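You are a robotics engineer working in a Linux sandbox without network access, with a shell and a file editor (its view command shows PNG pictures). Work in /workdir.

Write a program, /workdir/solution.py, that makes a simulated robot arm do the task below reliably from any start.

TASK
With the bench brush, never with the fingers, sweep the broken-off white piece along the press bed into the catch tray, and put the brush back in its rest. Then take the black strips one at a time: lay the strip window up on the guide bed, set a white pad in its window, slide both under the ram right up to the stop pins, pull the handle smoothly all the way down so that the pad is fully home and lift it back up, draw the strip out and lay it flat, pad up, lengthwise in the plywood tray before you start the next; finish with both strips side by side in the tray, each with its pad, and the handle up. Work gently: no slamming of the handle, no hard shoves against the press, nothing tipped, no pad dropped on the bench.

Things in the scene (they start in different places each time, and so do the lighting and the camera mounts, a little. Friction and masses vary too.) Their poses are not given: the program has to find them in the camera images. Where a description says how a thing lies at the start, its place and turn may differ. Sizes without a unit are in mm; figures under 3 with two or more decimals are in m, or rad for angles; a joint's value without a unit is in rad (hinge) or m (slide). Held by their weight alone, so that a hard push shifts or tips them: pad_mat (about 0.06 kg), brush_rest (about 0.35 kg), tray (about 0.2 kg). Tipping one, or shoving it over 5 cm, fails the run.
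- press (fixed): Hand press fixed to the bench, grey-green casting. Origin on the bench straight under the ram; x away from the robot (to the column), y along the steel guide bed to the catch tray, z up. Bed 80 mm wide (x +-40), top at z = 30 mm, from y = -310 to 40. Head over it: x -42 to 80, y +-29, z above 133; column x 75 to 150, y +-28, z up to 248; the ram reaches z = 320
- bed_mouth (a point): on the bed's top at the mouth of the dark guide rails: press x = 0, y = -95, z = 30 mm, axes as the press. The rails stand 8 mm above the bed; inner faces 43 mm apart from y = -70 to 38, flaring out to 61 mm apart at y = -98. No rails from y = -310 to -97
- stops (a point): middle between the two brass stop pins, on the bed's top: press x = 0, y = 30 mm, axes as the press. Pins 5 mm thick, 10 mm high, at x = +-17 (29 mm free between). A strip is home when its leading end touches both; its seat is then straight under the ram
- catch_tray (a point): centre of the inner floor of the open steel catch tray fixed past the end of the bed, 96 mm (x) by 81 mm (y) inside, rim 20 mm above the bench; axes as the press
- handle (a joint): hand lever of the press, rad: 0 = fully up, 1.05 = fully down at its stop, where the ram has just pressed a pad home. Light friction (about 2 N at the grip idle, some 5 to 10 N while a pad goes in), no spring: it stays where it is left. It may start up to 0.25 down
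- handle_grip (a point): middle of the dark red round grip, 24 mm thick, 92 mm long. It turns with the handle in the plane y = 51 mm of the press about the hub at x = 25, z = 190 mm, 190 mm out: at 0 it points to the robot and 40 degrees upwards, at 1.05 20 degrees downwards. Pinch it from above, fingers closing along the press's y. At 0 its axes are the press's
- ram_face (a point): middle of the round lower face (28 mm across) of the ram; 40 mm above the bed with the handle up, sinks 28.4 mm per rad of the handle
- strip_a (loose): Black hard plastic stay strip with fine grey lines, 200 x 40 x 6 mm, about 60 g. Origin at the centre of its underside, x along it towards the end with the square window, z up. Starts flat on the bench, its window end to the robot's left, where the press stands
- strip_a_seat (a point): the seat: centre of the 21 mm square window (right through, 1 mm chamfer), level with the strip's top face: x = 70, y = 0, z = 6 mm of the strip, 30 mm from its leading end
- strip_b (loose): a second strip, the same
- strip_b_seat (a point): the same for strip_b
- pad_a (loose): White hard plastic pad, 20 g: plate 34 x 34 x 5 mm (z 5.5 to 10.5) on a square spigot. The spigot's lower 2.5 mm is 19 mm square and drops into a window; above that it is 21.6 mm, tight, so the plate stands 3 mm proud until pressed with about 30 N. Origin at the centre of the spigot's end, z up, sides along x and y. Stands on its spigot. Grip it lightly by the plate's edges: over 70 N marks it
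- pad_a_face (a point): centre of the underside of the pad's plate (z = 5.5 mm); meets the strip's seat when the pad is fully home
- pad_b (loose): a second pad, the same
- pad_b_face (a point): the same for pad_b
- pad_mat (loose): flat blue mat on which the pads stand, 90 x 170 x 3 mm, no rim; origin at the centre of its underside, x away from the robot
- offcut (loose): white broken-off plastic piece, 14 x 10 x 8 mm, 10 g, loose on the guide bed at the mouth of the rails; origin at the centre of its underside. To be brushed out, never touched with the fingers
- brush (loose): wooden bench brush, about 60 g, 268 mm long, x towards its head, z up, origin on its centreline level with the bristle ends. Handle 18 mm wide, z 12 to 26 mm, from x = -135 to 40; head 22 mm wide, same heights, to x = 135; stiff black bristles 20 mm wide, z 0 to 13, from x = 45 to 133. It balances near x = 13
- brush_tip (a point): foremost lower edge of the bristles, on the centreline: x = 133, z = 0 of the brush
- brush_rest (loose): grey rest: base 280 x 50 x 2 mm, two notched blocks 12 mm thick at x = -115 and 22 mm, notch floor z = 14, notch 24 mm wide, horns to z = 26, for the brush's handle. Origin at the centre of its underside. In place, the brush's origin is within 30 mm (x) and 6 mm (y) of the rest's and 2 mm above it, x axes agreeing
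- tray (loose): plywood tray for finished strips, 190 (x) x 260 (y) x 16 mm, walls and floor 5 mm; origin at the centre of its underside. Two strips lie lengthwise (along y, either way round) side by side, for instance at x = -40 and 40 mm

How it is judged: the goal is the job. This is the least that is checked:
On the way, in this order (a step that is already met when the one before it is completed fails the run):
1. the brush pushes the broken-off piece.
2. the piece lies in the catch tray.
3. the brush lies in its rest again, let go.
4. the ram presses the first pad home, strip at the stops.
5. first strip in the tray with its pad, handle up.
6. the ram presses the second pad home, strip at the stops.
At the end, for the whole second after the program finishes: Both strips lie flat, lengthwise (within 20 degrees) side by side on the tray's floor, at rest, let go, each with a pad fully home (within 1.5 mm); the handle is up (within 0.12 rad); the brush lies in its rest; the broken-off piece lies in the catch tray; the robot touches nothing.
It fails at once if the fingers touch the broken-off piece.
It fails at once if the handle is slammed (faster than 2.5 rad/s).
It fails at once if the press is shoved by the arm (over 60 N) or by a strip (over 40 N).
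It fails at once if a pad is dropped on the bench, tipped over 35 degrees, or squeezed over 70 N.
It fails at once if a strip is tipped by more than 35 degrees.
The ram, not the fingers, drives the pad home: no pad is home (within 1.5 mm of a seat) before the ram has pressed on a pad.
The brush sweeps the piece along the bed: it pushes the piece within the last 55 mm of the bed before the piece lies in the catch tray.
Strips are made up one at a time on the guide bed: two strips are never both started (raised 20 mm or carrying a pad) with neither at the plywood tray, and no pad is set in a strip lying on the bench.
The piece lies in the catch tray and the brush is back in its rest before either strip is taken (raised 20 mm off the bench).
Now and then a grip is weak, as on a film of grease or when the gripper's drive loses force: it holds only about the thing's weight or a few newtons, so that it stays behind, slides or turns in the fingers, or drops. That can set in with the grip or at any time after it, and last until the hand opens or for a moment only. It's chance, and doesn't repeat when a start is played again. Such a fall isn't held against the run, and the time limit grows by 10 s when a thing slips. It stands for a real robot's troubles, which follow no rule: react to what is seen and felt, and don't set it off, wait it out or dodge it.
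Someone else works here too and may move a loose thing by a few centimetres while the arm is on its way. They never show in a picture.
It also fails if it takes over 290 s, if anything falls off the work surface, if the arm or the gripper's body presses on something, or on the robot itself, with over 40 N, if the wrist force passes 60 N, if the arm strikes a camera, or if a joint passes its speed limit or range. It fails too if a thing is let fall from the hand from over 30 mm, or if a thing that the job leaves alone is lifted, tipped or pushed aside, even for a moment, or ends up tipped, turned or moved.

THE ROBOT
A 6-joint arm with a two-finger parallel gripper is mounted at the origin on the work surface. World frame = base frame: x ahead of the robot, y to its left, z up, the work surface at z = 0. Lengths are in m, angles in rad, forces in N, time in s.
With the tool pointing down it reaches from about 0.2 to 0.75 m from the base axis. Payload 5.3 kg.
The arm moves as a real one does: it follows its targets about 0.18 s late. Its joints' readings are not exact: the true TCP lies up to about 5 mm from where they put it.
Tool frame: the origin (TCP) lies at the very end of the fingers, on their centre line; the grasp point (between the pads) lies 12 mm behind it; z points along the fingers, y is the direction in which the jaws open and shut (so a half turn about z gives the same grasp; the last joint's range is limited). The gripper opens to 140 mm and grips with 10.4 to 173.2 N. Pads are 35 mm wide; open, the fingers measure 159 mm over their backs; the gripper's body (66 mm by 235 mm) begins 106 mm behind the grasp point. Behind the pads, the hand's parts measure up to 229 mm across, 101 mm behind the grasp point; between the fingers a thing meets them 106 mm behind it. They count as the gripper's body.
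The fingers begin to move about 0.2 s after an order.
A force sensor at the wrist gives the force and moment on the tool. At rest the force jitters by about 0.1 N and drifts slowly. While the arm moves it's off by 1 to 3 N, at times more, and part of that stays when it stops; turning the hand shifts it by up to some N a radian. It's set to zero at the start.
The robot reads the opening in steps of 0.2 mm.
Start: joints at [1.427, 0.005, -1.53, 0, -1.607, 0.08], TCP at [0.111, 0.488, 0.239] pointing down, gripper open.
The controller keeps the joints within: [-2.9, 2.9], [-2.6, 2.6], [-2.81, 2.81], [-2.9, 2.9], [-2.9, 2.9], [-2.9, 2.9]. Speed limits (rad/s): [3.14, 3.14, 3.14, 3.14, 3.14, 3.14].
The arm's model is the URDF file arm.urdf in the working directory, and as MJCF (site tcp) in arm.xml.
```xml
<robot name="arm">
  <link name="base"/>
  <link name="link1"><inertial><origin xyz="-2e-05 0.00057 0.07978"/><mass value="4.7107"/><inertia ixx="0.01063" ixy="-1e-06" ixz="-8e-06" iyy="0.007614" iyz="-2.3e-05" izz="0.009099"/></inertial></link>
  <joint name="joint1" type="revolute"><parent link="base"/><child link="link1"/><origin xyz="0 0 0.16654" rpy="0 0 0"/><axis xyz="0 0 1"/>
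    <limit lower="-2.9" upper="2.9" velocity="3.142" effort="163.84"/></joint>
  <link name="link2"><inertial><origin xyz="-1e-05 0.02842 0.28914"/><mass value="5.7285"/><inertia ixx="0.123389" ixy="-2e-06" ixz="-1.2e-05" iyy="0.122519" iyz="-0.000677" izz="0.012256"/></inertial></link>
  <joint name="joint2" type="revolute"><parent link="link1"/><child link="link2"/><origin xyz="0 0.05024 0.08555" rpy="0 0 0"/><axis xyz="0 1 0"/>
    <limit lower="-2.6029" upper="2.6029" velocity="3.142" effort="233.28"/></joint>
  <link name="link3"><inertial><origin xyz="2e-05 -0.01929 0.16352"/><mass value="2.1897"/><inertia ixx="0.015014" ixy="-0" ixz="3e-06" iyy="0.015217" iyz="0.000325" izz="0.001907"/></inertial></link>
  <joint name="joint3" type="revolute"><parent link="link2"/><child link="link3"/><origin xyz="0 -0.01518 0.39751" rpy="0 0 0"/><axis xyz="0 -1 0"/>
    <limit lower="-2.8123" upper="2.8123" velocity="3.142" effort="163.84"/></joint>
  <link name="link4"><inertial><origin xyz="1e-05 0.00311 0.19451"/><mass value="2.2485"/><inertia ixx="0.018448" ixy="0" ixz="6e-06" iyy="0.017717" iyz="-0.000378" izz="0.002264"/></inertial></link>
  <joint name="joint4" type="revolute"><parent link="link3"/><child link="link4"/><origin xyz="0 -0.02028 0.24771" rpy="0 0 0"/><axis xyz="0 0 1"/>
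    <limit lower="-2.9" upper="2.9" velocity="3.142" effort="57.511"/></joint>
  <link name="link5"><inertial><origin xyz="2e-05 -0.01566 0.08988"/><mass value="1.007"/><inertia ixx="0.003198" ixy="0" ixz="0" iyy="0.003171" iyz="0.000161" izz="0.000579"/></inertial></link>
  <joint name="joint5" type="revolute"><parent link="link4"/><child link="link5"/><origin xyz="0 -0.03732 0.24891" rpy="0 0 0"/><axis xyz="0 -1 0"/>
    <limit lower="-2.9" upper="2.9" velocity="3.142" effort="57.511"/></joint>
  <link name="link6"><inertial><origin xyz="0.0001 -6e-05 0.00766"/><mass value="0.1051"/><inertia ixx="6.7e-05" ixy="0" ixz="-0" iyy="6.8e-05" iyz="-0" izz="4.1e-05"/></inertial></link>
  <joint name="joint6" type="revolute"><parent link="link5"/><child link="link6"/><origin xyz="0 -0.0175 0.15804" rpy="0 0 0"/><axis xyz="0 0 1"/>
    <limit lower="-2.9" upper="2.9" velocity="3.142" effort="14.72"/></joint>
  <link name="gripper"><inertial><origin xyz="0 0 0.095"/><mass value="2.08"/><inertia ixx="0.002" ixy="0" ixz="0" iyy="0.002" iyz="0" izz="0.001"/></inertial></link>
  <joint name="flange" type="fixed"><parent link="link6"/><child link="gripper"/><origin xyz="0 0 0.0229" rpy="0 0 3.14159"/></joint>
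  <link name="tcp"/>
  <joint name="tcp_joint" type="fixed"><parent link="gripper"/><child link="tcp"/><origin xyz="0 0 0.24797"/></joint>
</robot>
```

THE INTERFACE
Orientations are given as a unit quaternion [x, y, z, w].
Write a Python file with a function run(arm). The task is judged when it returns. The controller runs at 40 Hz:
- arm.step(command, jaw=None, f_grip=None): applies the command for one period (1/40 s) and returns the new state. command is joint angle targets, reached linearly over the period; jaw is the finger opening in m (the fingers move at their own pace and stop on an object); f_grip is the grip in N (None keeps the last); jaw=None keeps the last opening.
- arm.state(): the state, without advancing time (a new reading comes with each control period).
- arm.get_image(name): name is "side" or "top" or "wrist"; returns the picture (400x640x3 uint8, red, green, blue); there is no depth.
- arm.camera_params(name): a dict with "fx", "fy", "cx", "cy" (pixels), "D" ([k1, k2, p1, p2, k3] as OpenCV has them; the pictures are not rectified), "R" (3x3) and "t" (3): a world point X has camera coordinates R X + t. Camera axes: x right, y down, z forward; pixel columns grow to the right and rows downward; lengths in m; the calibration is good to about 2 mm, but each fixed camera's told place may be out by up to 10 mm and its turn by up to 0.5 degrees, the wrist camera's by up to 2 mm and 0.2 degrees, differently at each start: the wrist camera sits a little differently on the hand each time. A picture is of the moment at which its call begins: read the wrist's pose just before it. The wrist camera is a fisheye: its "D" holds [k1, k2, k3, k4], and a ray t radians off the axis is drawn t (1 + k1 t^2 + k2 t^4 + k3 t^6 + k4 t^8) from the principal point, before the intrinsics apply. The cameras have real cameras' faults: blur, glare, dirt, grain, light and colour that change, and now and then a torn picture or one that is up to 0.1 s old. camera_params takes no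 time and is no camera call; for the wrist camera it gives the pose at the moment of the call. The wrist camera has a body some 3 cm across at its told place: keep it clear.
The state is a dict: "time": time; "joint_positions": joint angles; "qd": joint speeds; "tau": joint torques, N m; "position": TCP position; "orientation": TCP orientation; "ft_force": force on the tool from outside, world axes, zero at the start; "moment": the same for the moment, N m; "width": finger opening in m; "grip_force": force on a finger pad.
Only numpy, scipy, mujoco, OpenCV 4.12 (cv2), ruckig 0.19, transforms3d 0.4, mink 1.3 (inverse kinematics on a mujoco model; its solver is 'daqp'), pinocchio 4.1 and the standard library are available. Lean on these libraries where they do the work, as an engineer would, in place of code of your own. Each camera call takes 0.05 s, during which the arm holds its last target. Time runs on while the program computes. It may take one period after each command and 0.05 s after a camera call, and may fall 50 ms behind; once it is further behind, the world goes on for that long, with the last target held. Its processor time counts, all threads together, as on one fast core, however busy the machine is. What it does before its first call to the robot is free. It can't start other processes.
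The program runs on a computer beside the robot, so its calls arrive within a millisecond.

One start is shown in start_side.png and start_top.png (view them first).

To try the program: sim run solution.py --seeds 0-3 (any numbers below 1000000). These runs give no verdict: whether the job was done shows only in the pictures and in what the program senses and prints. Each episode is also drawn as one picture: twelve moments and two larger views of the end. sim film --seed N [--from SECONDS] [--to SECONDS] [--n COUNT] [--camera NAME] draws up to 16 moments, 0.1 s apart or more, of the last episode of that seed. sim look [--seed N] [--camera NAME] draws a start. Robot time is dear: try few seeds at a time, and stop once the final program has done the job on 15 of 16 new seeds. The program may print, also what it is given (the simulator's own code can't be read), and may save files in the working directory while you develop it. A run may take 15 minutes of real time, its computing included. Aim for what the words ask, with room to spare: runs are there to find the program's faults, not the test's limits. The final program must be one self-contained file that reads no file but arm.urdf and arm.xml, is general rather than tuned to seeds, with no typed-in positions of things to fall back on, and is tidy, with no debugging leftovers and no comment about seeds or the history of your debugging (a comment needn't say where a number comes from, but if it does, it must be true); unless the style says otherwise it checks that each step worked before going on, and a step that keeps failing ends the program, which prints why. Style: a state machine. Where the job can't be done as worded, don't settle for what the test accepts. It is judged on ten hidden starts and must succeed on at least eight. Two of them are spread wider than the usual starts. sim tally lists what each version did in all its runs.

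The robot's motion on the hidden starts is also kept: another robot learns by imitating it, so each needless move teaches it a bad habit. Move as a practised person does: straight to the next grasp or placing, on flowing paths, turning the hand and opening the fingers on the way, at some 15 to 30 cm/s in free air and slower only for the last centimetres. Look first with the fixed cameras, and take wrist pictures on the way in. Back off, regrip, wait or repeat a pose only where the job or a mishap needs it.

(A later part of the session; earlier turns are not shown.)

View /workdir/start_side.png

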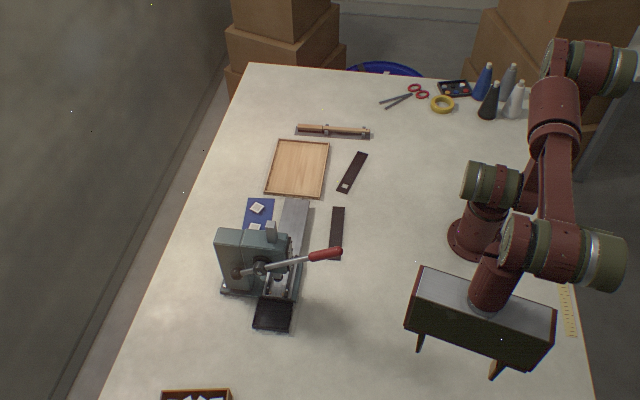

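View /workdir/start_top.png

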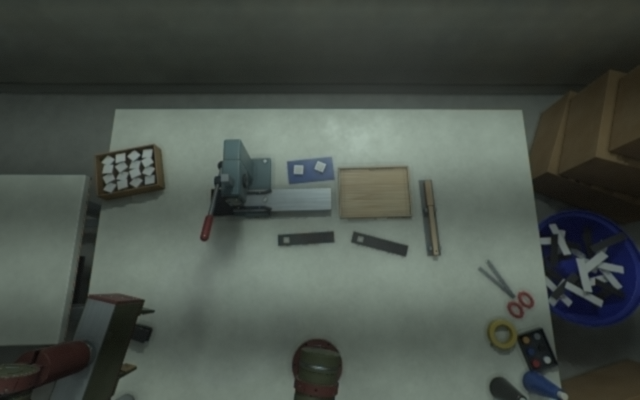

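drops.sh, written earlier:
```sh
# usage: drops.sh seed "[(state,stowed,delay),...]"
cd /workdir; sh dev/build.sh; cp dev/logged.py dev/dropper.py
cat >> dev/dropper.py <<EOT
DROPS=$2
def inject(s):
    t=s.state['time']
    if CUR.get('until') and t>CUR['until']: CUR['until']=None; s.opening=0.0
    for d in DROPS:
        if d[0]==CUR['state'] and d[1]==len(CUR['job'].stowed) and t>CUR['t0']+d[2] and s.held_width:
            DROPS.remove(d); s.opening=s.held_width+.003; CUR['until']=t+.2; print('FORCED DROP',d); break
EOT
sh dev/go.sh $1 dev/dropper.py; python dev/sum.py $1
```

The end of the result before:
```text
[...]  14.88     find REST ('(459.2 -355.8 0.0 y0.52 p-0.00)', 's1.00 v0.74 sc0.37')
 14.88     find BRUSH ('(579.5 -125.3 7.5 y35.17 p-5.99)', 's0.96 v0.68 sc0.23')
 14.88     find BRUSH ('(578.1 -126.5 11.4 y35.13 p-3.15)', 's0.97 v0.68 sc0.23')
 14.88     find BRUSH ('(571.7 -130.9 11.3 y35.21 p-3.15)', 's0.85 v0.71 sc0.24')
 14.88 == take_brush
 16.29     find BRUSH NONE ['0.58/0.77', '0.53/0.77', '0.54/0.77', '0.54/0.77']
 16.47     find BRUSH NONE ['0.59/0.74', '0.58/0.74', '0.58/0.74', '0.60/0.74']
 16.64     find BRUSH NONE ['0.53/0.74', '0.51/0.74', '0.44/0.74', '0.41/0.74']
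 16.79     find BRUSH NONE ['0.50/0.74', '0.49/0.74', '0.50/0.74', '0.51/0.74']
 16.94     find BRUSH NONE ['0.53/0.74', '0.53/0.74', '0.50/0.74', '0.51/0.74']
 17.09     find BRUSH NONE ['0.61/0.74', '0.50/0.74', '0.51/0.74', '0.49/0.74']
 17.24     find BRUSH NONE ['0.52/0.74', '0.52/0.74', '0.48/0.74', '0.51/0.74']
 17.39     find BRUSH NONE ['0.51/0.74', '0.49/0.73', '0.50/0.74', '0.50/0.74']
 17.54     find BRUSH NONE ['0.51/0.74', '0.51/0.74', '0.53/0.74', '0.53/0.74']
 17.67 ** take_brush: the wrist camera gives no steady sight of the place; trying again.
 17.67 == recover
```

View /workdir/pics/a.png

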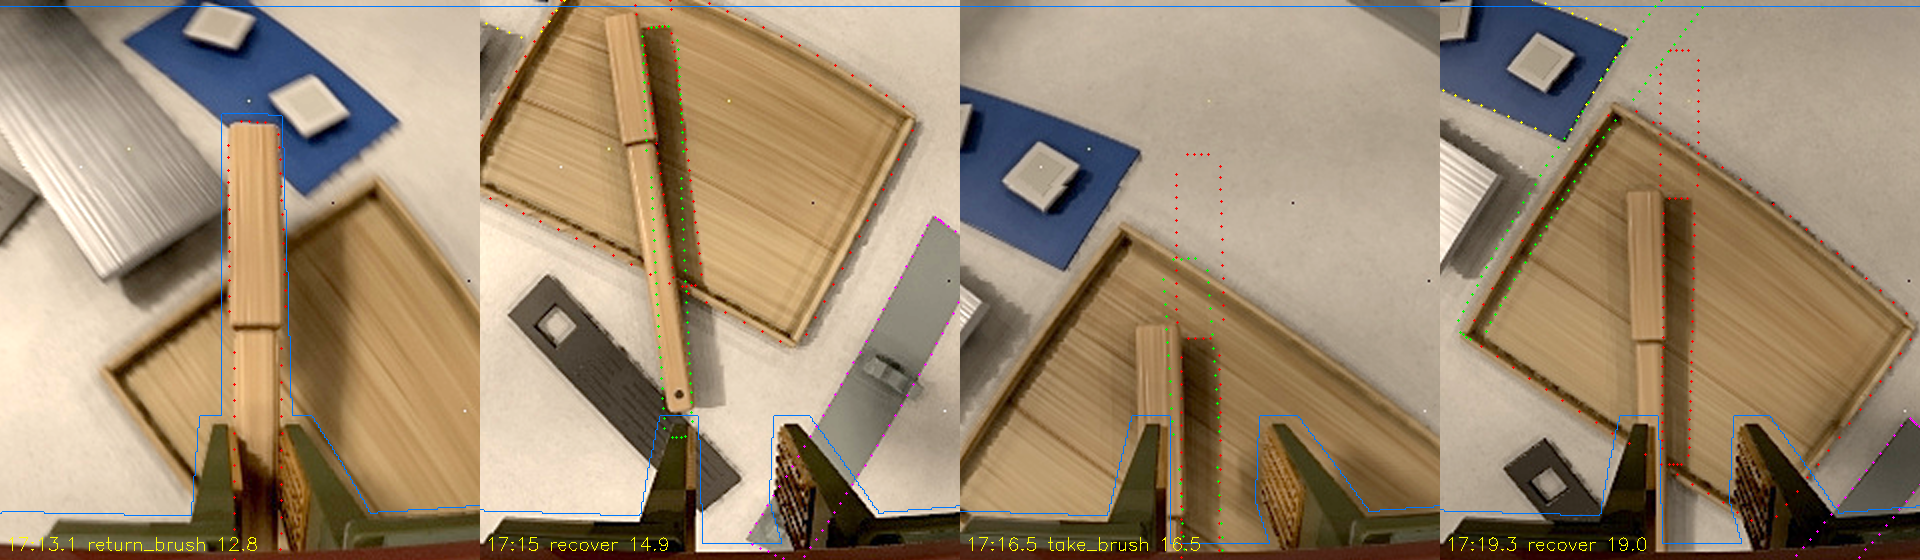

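```bash
cd /workdir && cat > /tmp/t.py <<'EOF'
exec(open('dev/off.py').read())
def chan(w,k):
    r,g,b=cv2.split(w.image);p=np.maximum(r-k*b,0);w.channels['shade']=60*cv2.log(p+.3*float(p[:272:8,::8].mean())+4)
E=BRUSH_RIM+2*BRUSH_NECK
for s,g,t0,t1 in(('17',frame(.55,-.13,.004,.6),14,21),('13',frame(.5,-.31,.003,.305),11,13)):
  for i,v in enumerate(load(s)['views']):
    if t0<v['t']<t1 and (i%3==0 or v['state']=='recover' or s=='13'):
        o=''
        for k,th in((.6,0),(.8,0),(.8,11),(1,0)):
            w=mk(v);chan(w,k);m=Model('shade',7,E,th)
            sc,p=w.search(m,g,.13,turns(45,2.5),.003)[0];f=w.fit(m,w.fit(m,p,ON_PLANE).pose,ON_PLANE,(2,));o+=' | %.2f %s %.0f %.2f'%(sc,np.round(f.pose[:2,3]*1e3),np.degrees(heading(f.pose)),f.support)
        print(s,i,o)
EOF
python /tmp/t.py
```

```text
17 15  | 0.43 [ 502. -158.] 37 0.89 | 0.45 [ 502. -158.] 37 0.94 | 0.43 [ 504. -157.] 37 0.89 | 0.46 [ 502. -158.] 37 0.95
17 18  | 0.18 [534. -24.] -0 0.48 | 0.17 [592. -23.] 1 0.40 | 0.17 [593. -23.] -1 0.31 | 0.17 [592. -27.] -0 0.42
17 21  | 0.19 [532. -23.] 2 0.49 | 0.18 [533. -23.] 2 0.43 | 0.18 [539. -23.] 2 0.37 | 0.16 [598. -27.] -1 0.33
17 24  | 0.19 [533. -24.] -0 0.45 | 0.18 [533. -24.] -0 0.43 | 0.19 [539. -23.] 2 0.36 | 0.18 [592. -27.] 0 0.40
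17 25  | 0.29 [ 500. -157.] 36 0.91 | 0.28 [ 500. -157.] 36 0.99 | 0.28 [ 500. -157.] 36 0.99 | 0.28 [ 501. -157.] 37 0.94
17 26  | 0.29 [ 500. -157.] 36 0.93 | 0.28 [ 500. -157.] 36 0.99 | 0.28 [ 500. -157.] 36 0.99 | 0.28 [ 501. -157.] 37 0.91
17 27  | 0.19 [541. -23.] 2 0.40 | 0.18 [579. -23.] 1 0.40 | 0.19 [540. -20.] 0 0.32 | 0.16 [583. -25.] 0 0.40
17 30  | 0.17 [534. -23.] 2 0.49 | 0.17 [534. -24.] 2 0.47 | 0.18 [536. -23.] 2 0.46 | 0.16 [606. -26.] 1 0.42
13 9  | 0.53 [ 513. -309.] 18 0.90 | 0.54 [ 513. -309.] 18 0.95 | 0.55 [ 514. -309.] 18 0.95 | 0.42 [ 514. -309.] 18 0.95
13 10  | 0.42 [ 513. -309.] 18 0.93 | 0.41 [ 513. -309.] 18 0.96 | 0.42 [ 515. -309.] 18 0.96 | 0.30 [ 513. -309.] 18 1.00
13 11  | 0.35 [ 512. -309.] 18 0.89 | 0.36 [ 512. -309.] 18 0.95 | 0.37 [ 514. -309.] 18 0.97 | 0.25 [ 513. -309.] 18 0.99
13 12  | 0.31 [ 512. -309.] 18 0.86 | 0.35 [ 512. -309.] 18 0.88 | 0.36 [ 514. -309.] 18 0.98 | 0.24 [ 513. -308.] 18 0.91
```

```bash
cd /workdir && cat > /tmp/e.py <<'EOF'
import sys;sys.path.insert(0,'/workdir/dev');from ed import edit
edit('p2_models.py',('BRUSH_NECK =','BED_RIM ='),'''BRUSH = Model("wood", 7, BRUSH_RIM, 11)
BRUSH_ASTRAY = Model("lit wood", 7, BRUSH_RIM + 2 * outline([(41, 9), (41, -9)], 25, 1))
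''')
edit('p1_vision.py','("light", "shade", "white")     #','("light", "shade", "white", "lit wood")     #',
'''            elif name == "white":''','''            elif name == "lit wood":    # tells the brush from the tray and from its own shadow
                warmth = np.maximum(red - 0.8 * blue, 0)
                plane = 60 * cv2.log(warmth + 0.3 * float(warmth[:HAND_ROW:8, ::8].mean()) + 4)
            elif name == "white":''')
edit('p3_job.py','models = [(BRUSH, 0.75), (BRUSH_ON_WOOD, 0.6)]','models = [(BRUSH, 0.75), (BRUSH_ASTRAY, 0.6)][int(gap(guess, self.rest.pose) > 0.04):]')
EOF
python /tmp/e.py; sh dev/drops.sh 17 "[('return_brush',0,1.0),('bring_pad',0,0.45),('stow',0,1.3),('bring_pad',1,0.85),('pull_handle',1,0.6),('stow',1,1.0)]"
```

```text
seed 17: ran (31.62 s, 0.65 s of it while the program computed)
  peaks (forces smoothed over 0.04 s; joint_speed as a share of its limit): {'wrist_N': 25.34, 'joint_speed': 0.39}
  printed:
    13.0 FORCED DROP ('return_brush', 0, 1.0)
    13.4 return_brush: it slipped from the fingers; trying again.
    17.9 take_brush: a finger came down on something; trying again.
    22.0 take_brush: a finger came down on something; trying again.
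    26.2 take_brush: a finger came down on something; trying again.
    30.3 Stopped: take_brush keeps failing: a finger came down on something.
seed 17 drawn, picture: /workdir/pics/film_53_17.png
1 run
--17: 30s views 24 fix 1.5 -0.2 0.7 floor  | high -0.04
    home  | handle  | swing 
    piece [ -2. -77.] [ -2. -77.] spots 0.49 NONE MAT MAT pressfail 
    F recover 11
```

```bash
cd /workdir && python dev/log.py 17 | awk '$1>13 && $1<23' | cut -c1-150 | grep -v view ; python dev/mv.py 17:13.1 17:15 17:16.5 17:19.6;python dev/tk.py 17 17.5 18.3 2
```

View /workdir/pics/a.png

```text
 13.42 ** return_brush: it slipped from the fingers; trying again.
 13.42 == recover
 15.02     find TRAY ('(556.6 -156.6 0.0 y0.93 p0.00)', 's0.99 v0.84 sc0.40')
 15.02     find MAT ('(624.8 61.2 0.0 y-2.97 p-0.00)', 's0.60 v0.25 sc0.03')
 15.02     find REST ('(459.2 -355.8 0.0 y0.39 p-0.00)', 's1.00 v0.77 sc0.39')
 15.02     find BRUSH ('(498.3 -165.3 4.5 y34.81 p-0.57)', 's0.96 v0.96 sc0.48')
 15.02     find BRUSH ('(498.3 -165.3 4.5 y34.81 p-0.57)', 's0.96 v0.96 sc0.41')
 15.02     find BRUSH ('(498.3 -165.3 4.6 y34.81 p-0.57)', 's0.96 v0.96 sc0.41')
 15.02 == take_brush
 15.93     find BRUSH ('(499.1 -160.9 4.5 y34.78 p-0.57)', 's0.86 v0.75 sc0.26')
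 16.02     find BRUSH ('(496.9 -163.9 4.6 y34.63 p-0.57)', 's0.86 v0.73 sc0.24')
 17.85     feel True (487.1 -170.6 18.7 y34.64 p-18.34) err [0.1 0.2]
 17.85 ** take_brush: a finger came down on something; trying again.
 17.85 == recover
 19.32     find TRAY ('(556.3 -156.7 0.0 y0.86 p0.00)', 's0.97 v0.97 sc0.48')
 19.32     find MAT NONE ['1.00/0.16', '1.00/0.16', '1.00/0.16', '1.00/0.16']
 19.32     find REST ('(458.7 -355.2 0.0 y0.40 p-0.00)', 's1.00 v0.66 sc0.30')
 19.32     find BRUSH ('(497.3 -164.3 4.5 y34.64 p-0.57)', 's0.94 v1.00 sc0.51')
 19.32     find BRUSH ('(497.3 -164.3 4.5 y34.64 p-0.57)', 's0.94 v1.00 sc0.43')
 19.32     find BRUSH ('(497.3 -164.3 4.5 y34.64 p-0.57)', 's0.94 v1.00 sc0.39')
 19.32 == take_brush
 20.12     find BRUSH ('(499.4 -161.8 4.5 y34.43 p-0.57)', 's0.86 v0.75 sc0.24')
 22.00     feel True (489.5 -168.4 19.1 y34.45 p-18.34) err [0.1 0.2]
 22.00 ** take_brush: a finger came down on something; trying again.
 22.00 == recover
17.50 take_bru [ 487.0 -170.8   23.5] [ 34.6 -18.3] err [0.0 0.1 1.4] F [0.2 0.4 0.3] w 40.1 g 0.0
17.55 take_bru [ 487.0 -170.8   22.6] [ 34.6 -18.3] err [0.0 0.1 1.4] F [0.3 0.4 0.1] w 40.1 g 0.0
17.60 take_bru [ 487.0 -170.8   21.7] [ 34.6 -18.3] err [0.1 0.1 1.4] F [-0.0  0.2  0.4] w 40.1 g 0.0
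17.65 take_bru [ 487.0 -170.8   20.8] [ 34.6 -18.3] err [0.1 0.1 1.4] F [ 0.1  0.4 -0.0] w 40.1 g 0.0
17.70 take_bru [ 487.0 -170.8   19.9] [ 34.6 -18.3] err [0.1 0.1 1.4] F [-0.1  0.4  0.5] w 40.1 g 0.0
17.75 take_bru [ 487.0 -170.8   19.0] [ 34.6 -18.3] err [0.0 0.2 1.4] F [0.4 0.2 0.5] w 40.1 g 0.0
17.80 take_bru [ 487.0 -170.8   18.1] [ 34.6 -18.3] err [0.1 0.2 1.4] F [0.7 0.2 0.5] w 40.1 g 0.0
17.85 take_bru [ 487.0 -170.8   17.2] [ 34.6 -18.3] err [0.1 0.2 1.5] F [-0.2  0.3  4.7] w 40.1 g 2.4
17.90 recover [ 487.1 -170.6   18.8] [ 34.6 -18.3] err [ 0.2 -0.0 -0.3] F [-1.6  0.3  7.2] w 40.1 g 3.5
17.95 recover [ 487.1 -170.6   19.2] [ 34.6 -18.3] err [ 0.2  0.0 -0.7] F [-1.4  0.2  7.9] w 40.1 g 3.8
18.00 recover [ 487.1 -170.6   21.0] [ 34.6 -18.3] err [ 0.2  0.0 -2.5] F [-1.3  0.1  7.9] w 40.1 g 3.8
18.05 recover [ 487.1 -170.6   24.9] [ 34.6 -18.3] err [ 0.2  0.0 -6.0] F [ 1.1 -1.4 -0.7] w 40.1 g 0.2
18.10 recover [ 487.1 -170.6   31.0] [ 34.6 -18.3] err [ -0.5   0.9 -10.0] F [ 1.0  0.4 -2.1] w 36.4 g 0.0
18.15 recover [ 487.1 -170.6   39.2] [ 34.6 -18.3] err [ -1.1   1.2 -13.4] F [ 1.3 -0.1 -2.6] w 34.8 g 0.0
18.20 recover [ 487.1 -170.6   48.7] [ 34.6 -18.3] err [ -1.3   0.6 -15.4] F [ 0.1 -1.1 -1.6] w 34.4 g 0.0
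18.25 recover [ 487.1 -170.6   58.7] [ 34.6 -18.3] err [ -0.9  -0.2 -16.1] F [ 0.8 -0.7 -1.0] w 34.2 g 0.0
18.30 recover [ 487.1 -170.6   68.6] [ 34.6 -18.3] err [ -0.4  -0.6 -16.2] F [ 0.1 -0.0  0.3] w 33.9 g 0.0
```

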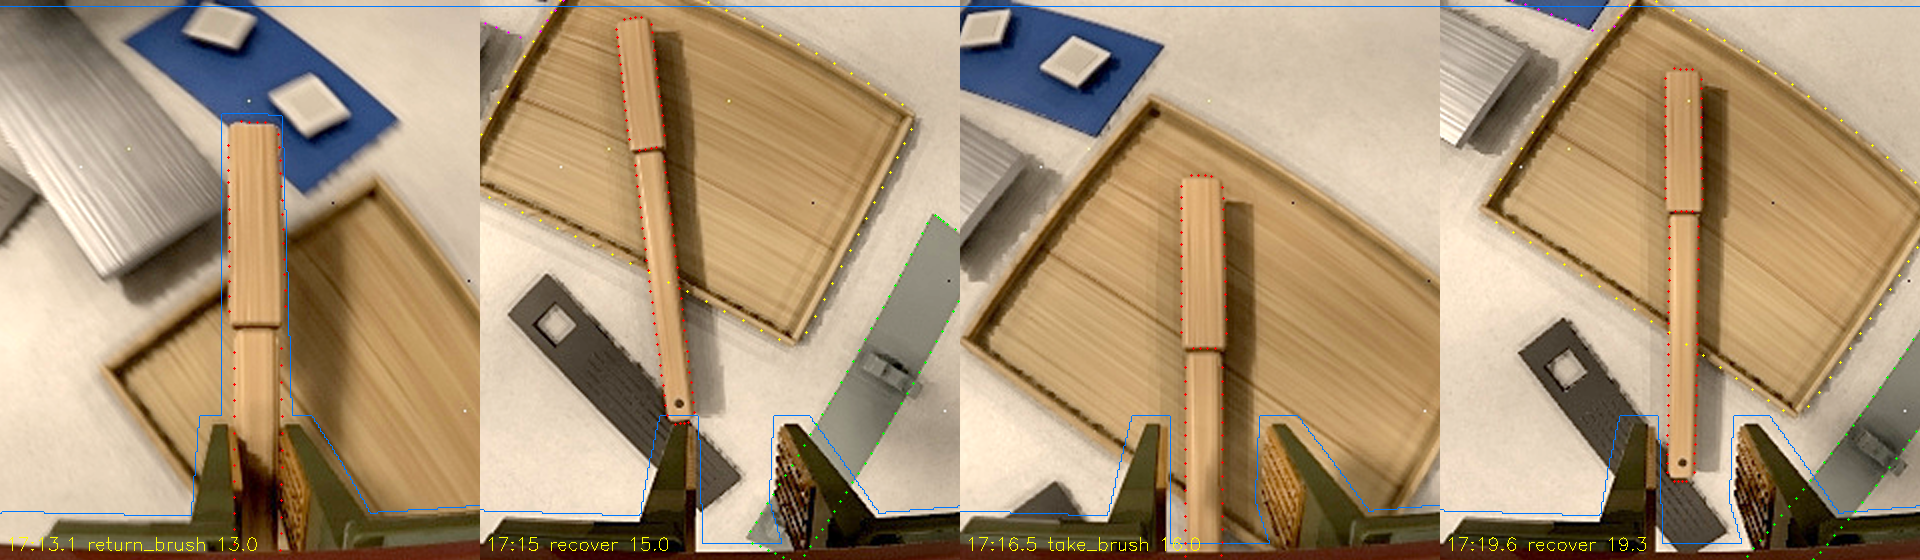

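```bash
cd /workdir && cat > /tmp/e.py <<'EOF'
import sys;sys.path.insert(0,'/workdir/dev');from ed import edit
edit('p3_job.py','def creep_down_to(self, hand):','def creep_down_to(self, hand, leeway=4 * MM):',
'> hand[2, 3] + 4 * MM:\n                raise Mishap("a finger','> hand[2, 3] + leeway:\n                raise Mishap("a finger',
'self.creep_down_to(raised(hand, -2 * MM))','self.creep_down_to(raised(hand, -2 * MM), 0.012)',
'self.creep_down_to(raised(hand, -3 * MM))','self.creep_down_to(raised(hand, -3 * MM), 6.5 * MM)')
EOF
python /tmp/e.py; sh dev/drops.sh 17 "[('return_brush',0,1.0),('bring_pad',0,0.45),('stow',0,1.3),('bring_pad',1,0.85),('pull_handle',1,0.6),('stow',1,1.0)]"
```

```text
seed 17: ran (30.59 s, 2.47 s of it while the program computed)
  peaks (forces smoothed over 0.04 s; joint_speed as a share of its limit): {'wrist_N': 5.8, 'joint_speed': 0.39}
  printed:
    12.8 FORCED DROP ('return_brush', 0, 1.0)
    13.3 return_brush: it slipped from the fingers; trying again.
    17.2 take_brush: the wrist camera gives no steady sight of the place; trying again.
    18.6 recover: it is nowhere to be seen; trying again.
    20.5 recover: it is nowhere to be seen; trying again.
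    25.1 take_brush: the wrist camera gives no steady sight of the place; trying again.
    26.4 recover: it is nowhere to be seen; trying again.
    28.5 Stopped: recover keeps failing: it is nowhere to be seen.
seed 17 drawn, picture: /workdir/pics/film_54_17.png
1 run
--17: 28s views 51 fix 1.5 -0.2 0.7 floor  | high 0.05
    home  | handle  | swing 
    piece [ -2. -77.] [ -2. -77.] spots 0.48 NONE BRUSH BRUSH BRUSH BRUSH BRUSH BRUSH BRUSH BRUSH BRUSH BRUSH MAT BRUSH BRUSH BRUSH MAT BRUSH BRUSH BRUSH BRUSH BRUSH BRUSH BRUSH BRUSH BRUSH MAT BRUSH BRUSH BRUSH MAT BRUSH BRUSH BRUSH BRUSH BRUSH BRUSH BRUSH BRUSH BRUSH MAT BRUSH BRUSH BRUSH BRUSH BRUSH BRUSH BRUSH BRUSH BRUSH MAT BRUSH BRUSH BRUSH MAT BRUSH BRUSH BRUSH BRUSH BRUSH BRUSH BRUSH BRUSH BRUSH MAT BRUSH BRUSH BRUSH MAT BRUSH BRUSH BRUSH BRUSH BRUSH BRUSH BRUSH BRUSH BRUSH pressfail 
    F
```

```bash
cd /workdir && python dev/log.py 17 | awk '$1>13 && $1<19' | cut -c1-150 | grep -v view ; python dev/mv.py 17:14.9 17:16 17:18.5 17:22.3
```

View /workdir/pics/a.png

```text
 13.27 ** return_brush: it slipped from the fingers; trying again.
 13.27 == recover
 14.87     find TRAY ('(556.8 -156.6 0.0 y1.03 p0.00)', 's0.96 v0.83 sc0.40')
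 14.87     find MAT ('(620.4 63.6 0.0 y1.61 p-0.00)', 's0.74 v0.39 sc0.02')
 14.87     find REST ('(459.3 -355.8 0.0 y0.50 p-0.00)', 's1.00 v0.78 sc0.37')
 14.87     find BRUSH NONE ['0.57/0.97', '0.58/0.97', '0.57/0.97', '0.56/0.97']
 14.87     find BRUSH ('(485.0 -146.9 4.5 y42.69 p-0.86)', 's0.60 v0.96 sc0.32')
 14.87     find BRUSH ('(485.0 -146.9 4.5 y42.69 p-0.86)', 's0.60 v0.96 sc0.25')
 14.87 == take_brush
 15.85     find BRUSH NONE ['0.54/0.75', '0.51/0.75', '0.51/0.75', '0.54/0.75']
 16.02     find BRUSH NONE ['0.50/0.71', '0.50/0.71', '0.48/0.71', '0.50/0.71']
 16.20     find BRUSH NONE ['0.50/0.71', '0.50/0.71', '0.51/0.71', '0.50/0.71']
 16.35     find BRUSH NONE ['0.51/0.71', '0.51/0.71', '0.53/0.71', '0.51/0.71']
 16.50     find BRUSH NONE ['0.53/0.71', '0.53/0.71', '0.53/0.71', '0.53/0.71']
 16.65     find BRUSH NONE ['0.49/0.71', '0.49/0.71', '0.49/0.71', '0.49/0.71']
 16.80     find BRUSH NONE ['0.54/0.71', '0.52/0.71', '0.52/0.71', '0.54/0.71']
 16.95     find BRUSH NONE ['0.53/0.71', '0.53/0.71', '0.52/0.71', '0.53/0.71']
 17.10     find BRUSH NONE ['0.50/0.71', '0.50/0.71', '0.50/0.71', '0.50/0.71']
 17.23 ** take_brush: the wrist camera gives no steady sight of the place; trying again.
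 17.23 == recover
 18.57     find TRAY ('(556.3 -157.0 0.0 y0.80 p0.00)', 's0.97 v1.00 sc0.49')
 18.57     find MAT NONE ['0.99/0.14', '1.00/0.14', '0.99/0.14', '1.00/0.14']
 18.57     find REST ('(458.6 -355.1 0.0 y0.52 p-0.00)', 's1.00 v0.60 sc0.30')
 18.57     find BRUSH NONE ['0.50/1.00', '0.46/1.00', '0.45/1.00', '0.44/1.00']
 18.57     find BRUSH NONE ['0.50/1.00', '0.47/1.00', '0.44/1.00', '0.45/1.00']
 18.57     find BRUSH NONE ['0.50/1.00', '0.46/1.00', '0.46/1.00', '0.46/1.00']
 18.57     find TRAY ('(556.3 -157.0 0.0 y0.75 p0.00)', 's0.97 v1.00 sc0.48')
 18.57     find MAT NONE ['1.00/0.14', '1.00/0.14', '1.00/0.14', '1.00/0.14']
 18.57     find REST ('(458.6 -355.1 0.0 y0.51 p-0.00)', 's1.00 v0.60 sc0.28')
 18.57     find BRUSH NONE ['0.49/1.00', '0.49/1.00', '0.46/1.00', '0.46/1.00']
 18.57     find BRUSH NONE ['0.49/1.00', '0.49/1.00', '0.47/1.00', '0.47/1.00']
 18.57     find BRUSH NONE ['0.49/1.00', '0.49/1.00', '0.45/1.00', '0.44/1.00']
 18.57     find BRUSH NONE []
 18.57     find BRUSH NONE []
 18.57     find BRUSH NONE []
 18.57     find BRUSH NONE []
 18.57     find BRUSH NONE []
 18.57     find BRUSH NONE []
 18.57 ** recover: it is nowhere to be seen; trying again.
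 18.57 == recover
```

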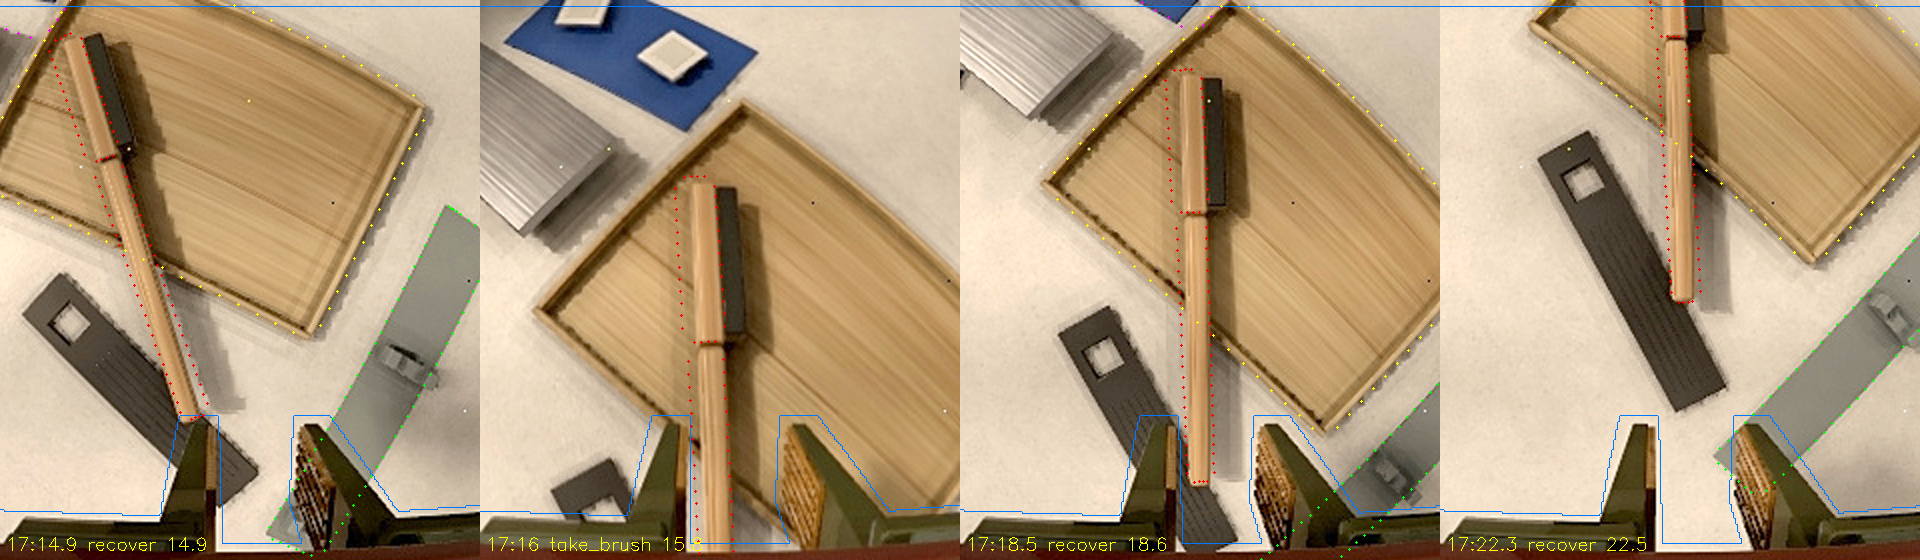

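```bash
cd /workdir && cat > /tmp/e.py <<'EOF'
import sys;sys.path.insert(0,'/workdir/dev');from ed import edit
edit('p3_job.py',('        robot.go(at_height(robot.goal_frame, self.floor + 0.10), 0.2)','        robot.finish()\n        robot.wait(0.2)\n        for look'),
'''        if robot.goal[2] < self.floor + 0.14:
            robot.go(at_height(robot.goal_frame, self.floor + 0.10), 0.2)
            robot.go(level(robot.goal_frame, self.floor + 0.15) @ frame(-0.06), 0.2, 0.03)
''')
EOF
python /tmp/e.py; sh dev/drops.sh 18 "[('bring_pad',0,0.45),('stow',0,1.3),('bring_pad',1,0.85),('pull_handle',1,0.6),('stow',1,1.0)]"
```

```text
seed 18: ran (83.13 s, 1.32 s of it while the program computed)
  peaks (forces smoothed over 0.04 s; joint_speed as a share of its limit): {'wrist_N': 22.0, 'joint_speed': 0.47}; upsets: ['strip_a was moved 35 mm at 7.8 s']
  printed:
    23.9 FORCED DROP ('bring_pad', 0, 0.45)
    24.3 bring_pad: it slipped from the fingers; trying again.
    33.5 set_pad: the pad has slid up in the fingers; trying again.
    59.1 FORCED DROP ('stow', 0, 1.3)
    59.6 stow: it slipped from the fingers; trying again.
    65.4 take_strip: the fingers closed to 32 mm, not 40 mm; trying again.
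    70.8 take_strip: the fingers closed to 32 mm, not 40 mm; trying again.
    76.2 take_strip: the fingers closed to 33 mm, not 40 mm; trying again.
    81.7 Stopped: take_strip keeps failing: the fingers closed to 33 mm, not 40 mm.
seed 18 drawn, picture: /workdir/pics/film_55_18.png
1 run
--18: 82s views 52 fix -0.8 -0.7 0.7 floor -1.81 | high 0.79 0.89 -0.70 -0.97 2.23 2.09 2.11 1.88 1.01
    home -0.1 -70.1 30.7 | handle -0.037 -0.003 | swing True 1.029 dy -0.3 False 0.032 dy -0.3
    piece [  4. -70.] [  3. -71.] spots 0.57 NONE TRAY REST TRAY REST REST REST PADDED_STRIP REST PADDED_STRIP REST pressfail 
    F return_brush 14 take_strip 9 lay_strip 8 recover 12 set_pad 8 gauge_pad 10 pull_handle 17 lift_handle 24
    weak ['6.0:sweep:7', '37.5:bring_pad:6', '50.1:take_handle:9']
```

```bash
cd /workdir && python dev/log.py 18 | awk '($1>5 && $1<10)||($1>24 && $1<47)||($1>58&&$1<68)' | cut -c1-150 | grep -v "view\|NONE" ; python dev/mv.py 18:26 18:32.3 18:35.3 18:38.5 18:61.3 18:62.4 18:67.1 18:68
```

View /workdir/pics/a.png

```text
  5.63     held (8.5 0.0 -12.7 y0.00 p17.76) w 18.0
  5.63 == sweep
  6.41     grip None (5.4 0.0 -11.7 y0.00 p17.76) [('(-2.8 0.9 0.9 y0.00 p19.28)', '0.76'), ('(-0.0 -0.1 0.0 y0.00 p24.47)', '0.59'), ('(-0.0 -0.6 0.0
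  6.93     grip None (5.4 0.0 -11.7 y0.00 p17.76) [('(-0.3 0.5 0.1 y-0.00 p18.45)', '0.64'), ('(-0.0 -0.1 0.0 y-0.00 p24.42)', '0.61'), ('(-0.0 -0.2 0
  7.46     grip None (5.4 0.0 -11.7 y0.00 p17.76) [('(0.1 0.7 -0.0 y-0.00 p18.61)', '1.00')]
  7.98     grip None (5.4 0.0 -11.7 y0.00 p17.76) [('(0.1 0.6 -0.0 y0.00 p18.75)', '1.00')]
  7.98     press True (586.8 305.2 0.0 y-2.48 p-0.00) ['SCR 1.00', 'PRE 0.69'] sc 0.36
  7.98     piece [  4. -70.]
  8.18     grip None (4.9 0.0 -11.6 y0.00 p17.76) [('(-0.3 0.6 0.1 y-0.00 p18.72)', '1.00')]
  8.18     press True (588.0 304.5 0.0 y-2.70 p-0.00) ['SCR 1.00', 'PRE 0.66'] sc 0.40
  8.18     piece [  3. -71.]
  8.73     feel True (575.6 39.2 40.3 y87.31 p-17.81) err [0.2 0.6]
  8.73     high 0.79
 24.33 ** bring_pad: it slipped from the fingers; trying again.
 24.33 == recover
 25.93     find MAT ('(697.5 39.2 -1.8 y-2.06 p-0.00)', 's0.92 v0.80 sc0.41')
 25.93     find PAD ('(651.8 106.3 -1.8 y96.70 p-0.00)', 's1.00 v1.00 sc0.36')
 25.93     find PAD ('(651.8 106.3 -1.8 y96.58 p-0.00)', 's1.00 v1.00 sc0.36')
 25.93     find PAD ('(651.8 106.3 -1.8 y96.58 p-0.00)', 's1.00 v1.00 sc0.33')
 25.93 == take_pad
 27.41     find MAT ('(696.6 39.7 -1.8 y-2.37 p-0.00)', 's0.93 v0.95 sc0.55')
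 27.41     find PAD ('(646.8 106.7 -1.8 y96.14 p-0.00)', 's0.75 v1.00 sc0.54')
 27.51     find MAT ('(696.7 39.7 -1.8 y-2.22 p-0.00)', 's0.93 v0.93 sc0.55')
 27.51     find PAD ('(646.8 106.6 -1.8 y96.47 p-0.00)', 's0.75 v1.00 sc0.53')
 30.18     feel False (646.8 106.4 2.9 y6.44 p0.00) err [ 0.  -0.2]
 30.56     held (-0.0 0.0 -4.1 y0.00 p0.00) w 33.7
 30.56 == bring_pad
 32.43     nose True (581.3 159.0 28.2 y87.32 p-0.00) (-0.7 0.5 0.0 y-0.13 p-0.00) 1.00
 32.43 == set_pad
 33.53     feel True (581.3 157.1 34.8 y87.32 p0.00) err [0.  0.1]
 33.53     high -0.97
 33.53 ** set_pad: the pad has slid up in the fingers; trying again.
 33.53 == recover
 33.73     feel True (581.3 157.1 34.6 y87.32 p0.00) err [ 0.1 -0. ]
 35.28     find MAT ('(696.8 38.8 -1.8 y-2.63 p-0.00)', 's1.00 v0.57 sc0.30')
 35.28     find PAD ('(582.0 161.2 34.2 y86.96 p-0.00)', 's1.00 v1.00 sc0.51')
 35.28     find PAD ('(582.0 161.2 34.2 y86.96 p-0.00)', 's1.00 v1.00 sc0.51')
 35.28     find PAD ('(582.0 161.2 34.2 y86.96 p-0.00)', 's1.00 v1.00 sc0.46')
 35.28 == take_pad
 36.07     find PAD ('(581.0 159.6 34.2 y86.46 p-0.00)', 's0.75 v1.00 sc0.42')
 37.04     feel False (580.9 159.8 38.8 y86.40 p-0.07) err [-0.1  0.2]
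 37.42     held (0.5 0.0 -4.1 y0.00 p-0.04) w 33.7
 37.42 == bring_pad
 37.64     nose True (581.3 159.0 28.2 y87.32 p-0.00) (-0.5 0.4 0.0 y-0.10 p-0.00) 1.00
 37.64 == gauge_pad
 38.42     feel True (581.7 152.3 40.5 y87.30 p-0.01) err [ 0.6 -0.1]
 38.42     high 2.23
 38.67 == set_pad
 39.29     feel True (581.8 157.9 40.1 y87.35 p0.09) err [0.6 0. ]
 39.29     high 2.09
 40.34     feel True (581.6 156.9 40.1 y87.31 p-0.10) err [0.4 0.6]
 40.34     high 2.11
 41.24     feel True (581.7 159.2 39.9 y87.34 p0.11) err [ 0.3 -0.3]
 41.24     high 1.88
 42.32     feel True (579.7 158.4 39.0 y87.31 p-0.06) err [0.1 0.5]
 42.32     high 1.01
 42.59     press True (586.9 305.2 -1.8 y-2.65 p-0.00) ['SCR 1.00', 'PRE 0.67'] sc 0.52
 42.59 == take_strip
 43.54     find PADDED_STRIP ('(578.5 91.1 28.2 y87.67 p-0.00)', 's0.77 v1.00 sc0.44')
 44.04     feel False (574.6 12.6 30.4 y87.38 p0.12) err [ 0.  -1.6]
 44.42     held (75.7 0.0 -0.4 y0.00 p-0.02) w 39.9
 44.42 == slide_in
 46.44     feel True (579.9 159.5 29.3 y87.29 p0.04) err [-0.3 -1.4]
 46.44     home (-0.1 -70.1 30.7 y89.94 p0.02)
 46.69 == take_handle
 59.02     grip None (74.3 0.0 -0.8 y0.00 p0.05) [('(-0.0 -0.1 0.0 y-0.00 p0.15)', '0.92')]
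 59.09 ** FORCED DROP ('stow', 0, 1.3)
 59.54     grip None (74.3 0.0 -0.8 y0.00 p0.05) [('(1.8 0.5 -0.0 y0.00 p0.58)', '0.28'), ('(-1.7 -1.0 0.2 y0.00 p5.26)', '0.31'), ('(-0.3 0.3 0.1 y0.
 59.62 ** stow: it slipped from the fingers; trying again.
 59.62 == recover
 61.22     find TRAY ('(625.1 -200.7 -1.8 y-2.86 p0.00)', 's0.96 v0.84 sc0.37')
 61.22     find MAT ('(701.1 39.7 -1.8 y-2.17 p-0.00)', 's1.00 v0.48 sc0.27')
 61.22     find PADDED_STRIP ('(625.0 -21.0 8.9 y80.69 p5.99)', 's0.61 v0.51 sc0.24')
 61.22     find PADDED_STRIP ('(625.0 -21.0 8.9 y80.66 p5.99)', 's0.61 v0.51 sc0.23')
 61.22     find PADDED_STRIP ('(625.0 -21.0 8.9 y80.66 p5.99)', 's0.61 v0.51 sc0.20')
 61.22 == take_strip
 62.52     find PADDED_STRIP ('(626.3 -24.8 9.2 y81.40 p5.99)', 's0.77 v0.87 sc0.29')
 62.62     find PADDED_STRIP ('(626.1 -25.5 9.2 y81.55 p6.28)', 's0.71 v0.84 sc0.28')
 64.97     feel False (623.8 -40.2 8.9 y81.52 p6.26) err [-0.1 -0.1]
 65.37 ** take_strip: the fingers closed to 32 mm, not 40 mm; trying again.
 65.37 == recover
 67.04     find TRAY ('(622.9 -201.0 -1.8 y-2.73 p0.00)', 's0.89 v0.42 sc0.18')
 67.04     find MAT ('(699.6 39.6 -1.8 y-2.58 p-0.00)', 's0.98 v1.00 sc0.66')
 67.04     find PADDED_STRIP ('(628.4 -25.8 9.2 y82.71 p6.28)', 's0.73 v1.00 sc0.22')
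 67.04     find PADDED_STRIP ('(628.6 -25.2 9.2 y82.64 p5.99)', 's0.67 v1.00 sc0.33')
 67.04 == take_strip
Traceback (most recent call last):
  File "/workdir/dev/mv.py", line 8, in <module>
    else: v=L['views'][int(i)]
            ~~~~~~~~~~^^^^^^^^
IndexError: list index out of range
```

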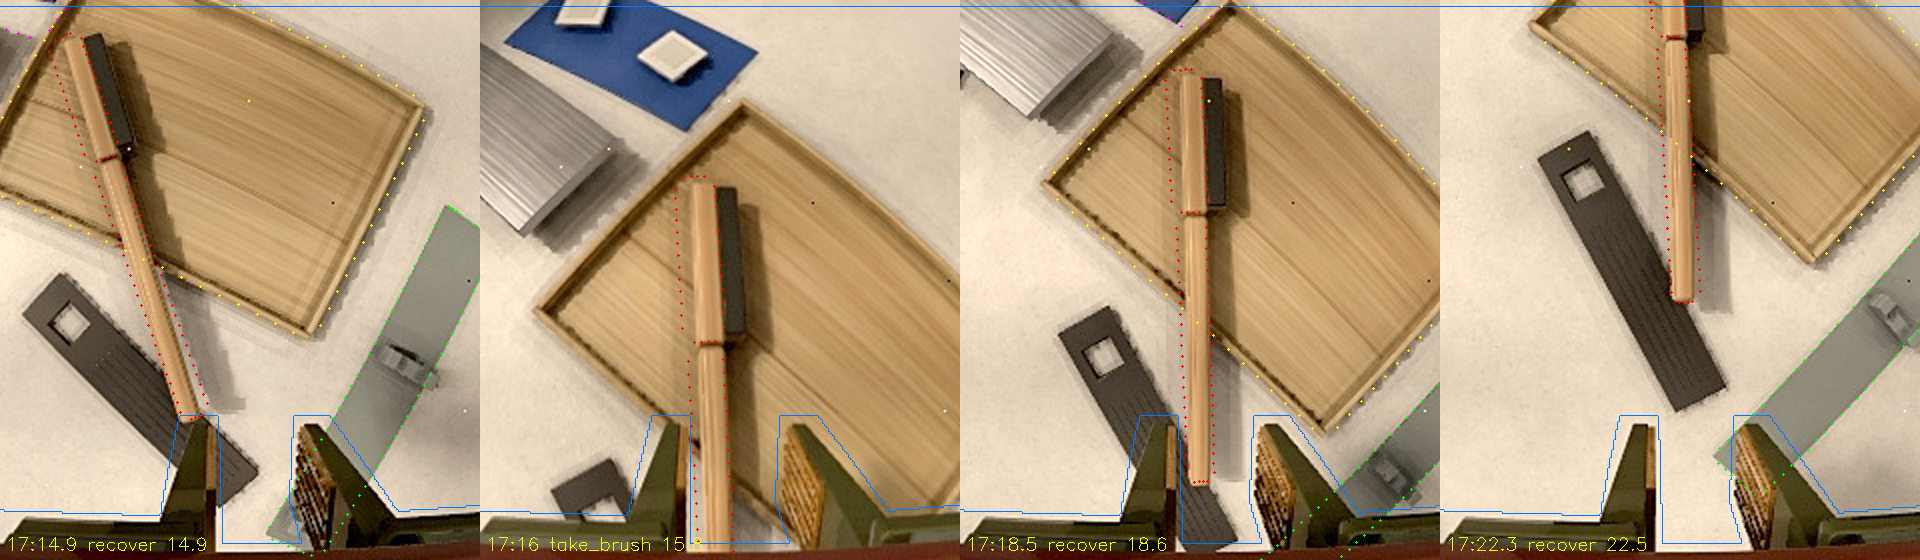

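```bash
cd /workdir && python dev/mv.py 18:26.0 18:27.5 18:30.6 18:35.3 18:61.3 18:62.6 18:67.1 18:68.3
```

View /workdir/pics/a.png

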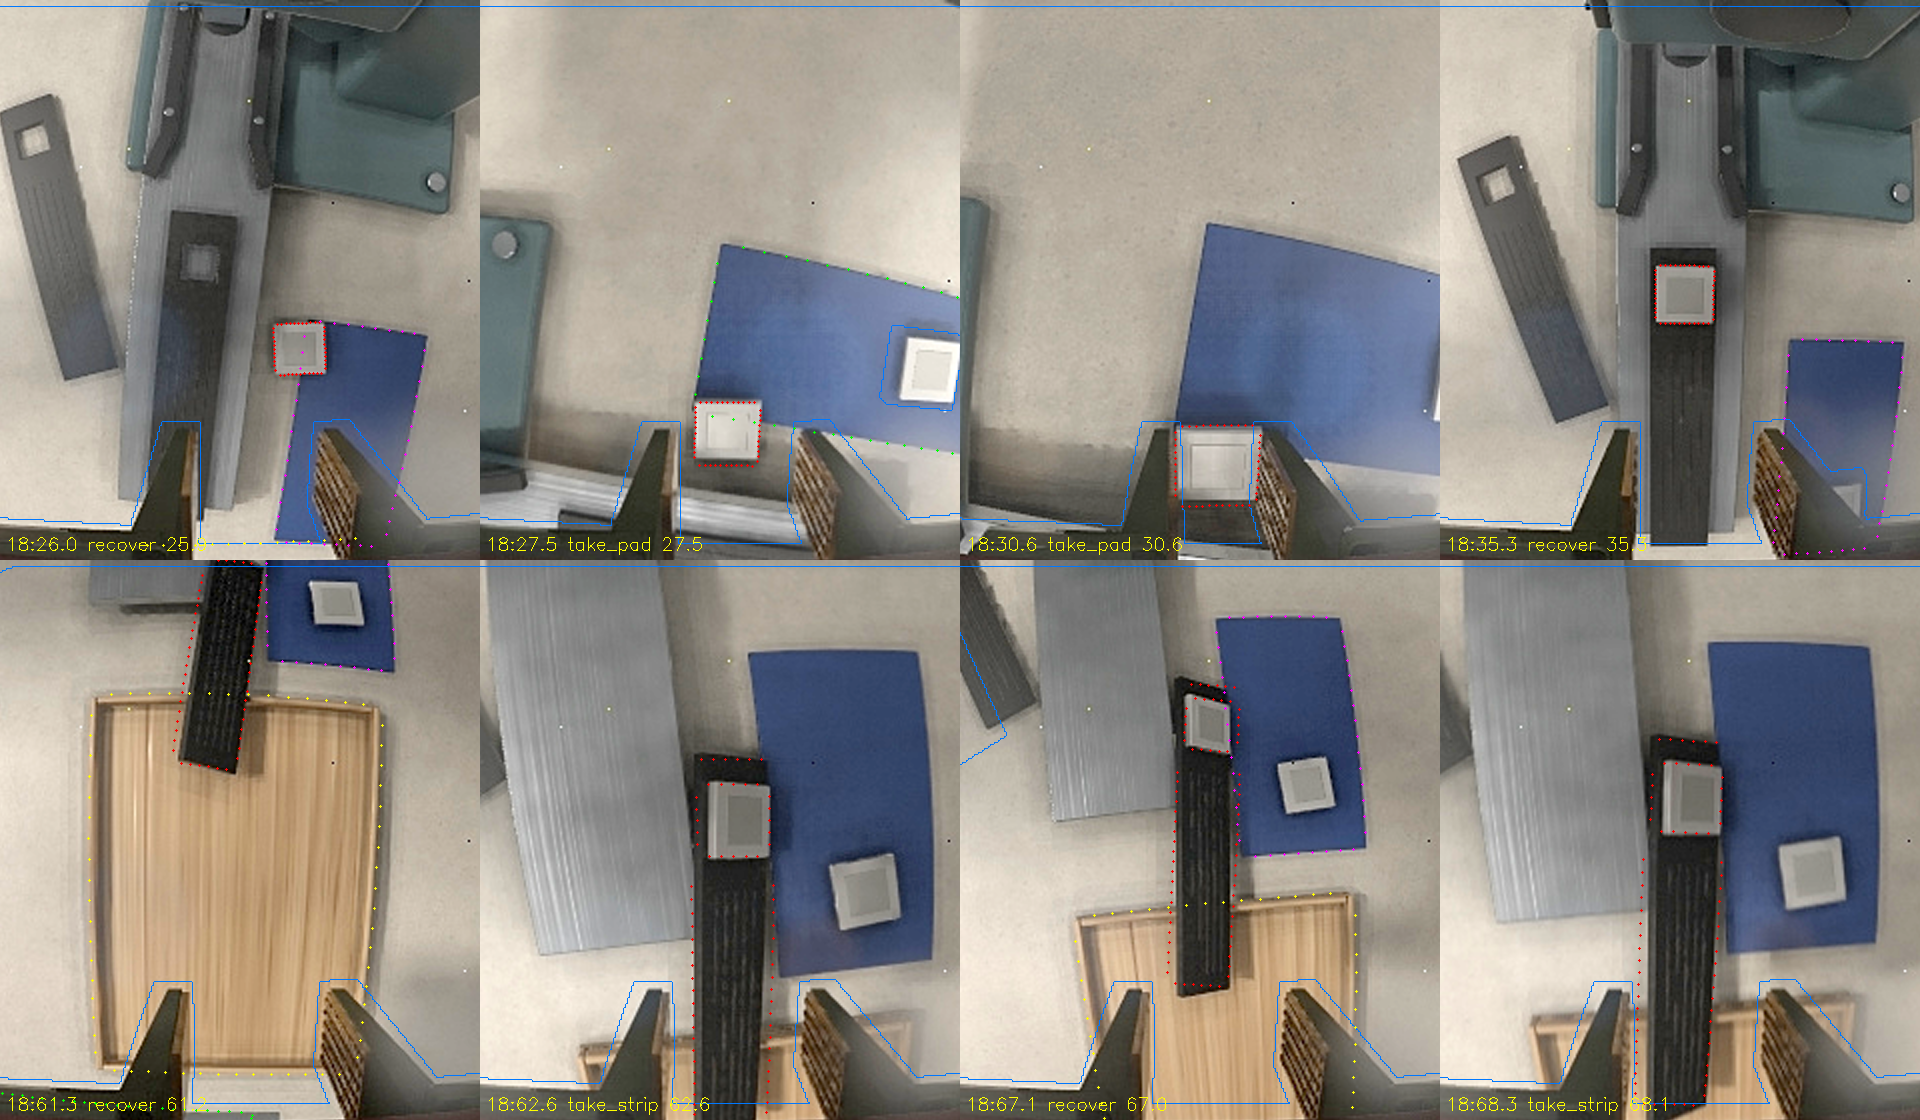

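```bash
cd /workdir && cat > /tmp/e.py <<'EOF'
import sys;sys.path.insert(0,'/workdir/dev');from ed import edit
edit('p3_job.py','def grip(self, width, force):','def grip(self, width, force, slack=3 * MM):',
'if abs(widths[-1] - width) > 3 * MM:','if not width - slack < widths[-1] < width + 3 * MM:',
'        self.robot.grip(self.target.width, force)\n','''        may_lean = self.astray and self.target in self.strips
        self.robot.grip(self.target.width, force, 9 * MM if may_lean else 3 * MM)
''',
'''        taken_from_the_press = self.pad.pose[2, 3] > self.floor + BED
        return self.gauge_pad if taken_from_the_press else self.set_pad''','''        return self.set_pad if self.pad_gauged else self.gauge_pad''',
'''        self.take(20)
        if self.astray:
''','''        self.take(20)
        self.pad_gauged = not self.astray
        if self.astray:
''',
'''take_afresh=True)
        robot.go(raised(robot.goal_frame, 3 * MM), NEAR)''','''take_afresh=True)
        self.pad_gauged = True
        robot.go(raised(robot.goal_frame, 3 * MM), NEAR)''',
'''        self.handle_angle = 0.0
''','''        self.pad_gauged = False     # whether it is known how high the held pad sits in the fingers
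        self.handle_angle = 0.0
        self.lever = None           # the press's frame, corrected to suit the handle
''')
EOF
python /tmp/e.py; sh dev/drops.sh 19 "[('pull_handle',0,0.6),('stow',0,0.9),('bring_pad',1,0.85),('lift_handle',1,0.5)]"
```

```text
seed 19: stopped at 72.42 s: the arm or the gripper's body pressed on something with over 40 N (gripper body/arm wrist3 on press_c3) (72.42 s, 0.56 s of it while the program computed)
  peaks (forces smoothed over 0.04 s; joint_speed as a share of its limit): {'wrist_N': 41.6, 'joint_speed': 0.5}
  printed:
    35.1 FORCED DROP ('pull_handle', 0, 0.6)
    37.7 pull_handle: the handle was not felt to reach its stop; trying again.
    50.9 FORCED DROP ('stow', 0, 0.9)
    51.4 stow: it slipped from the fingers; trying again.
    69.4 FORCED DROP ('bring_pad', 1, 0.85)
    69.9 bring_pad: it slipped from the fingers; trying again.
    72.4 take_pad: the hand bumped into something; trying again.
seed 19 drawn, picture: /workdir/pics/film_56_19.png
1 run
--19: 72s views 53 fix -0.1 0.7 -0.7 floor -1.81 -1.81 | high -0.06 -0.22 -0.45 -0.02 -0.07 -0.42
    home -0.1 -70.1 30.9 | handle 0.188 0.955 0.009 | swing False 1.126 dy -0.6 True 1.012 dy -1.2 False 0.018 dy -1.2
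    piece [ -2. -65.] [ -2. -65.] spots 0.56 NONE REST TRAY REST pressfail 
    F take_strip 17 take_handle 26 pull_handle 18 lift_handle 27 stow 10
```

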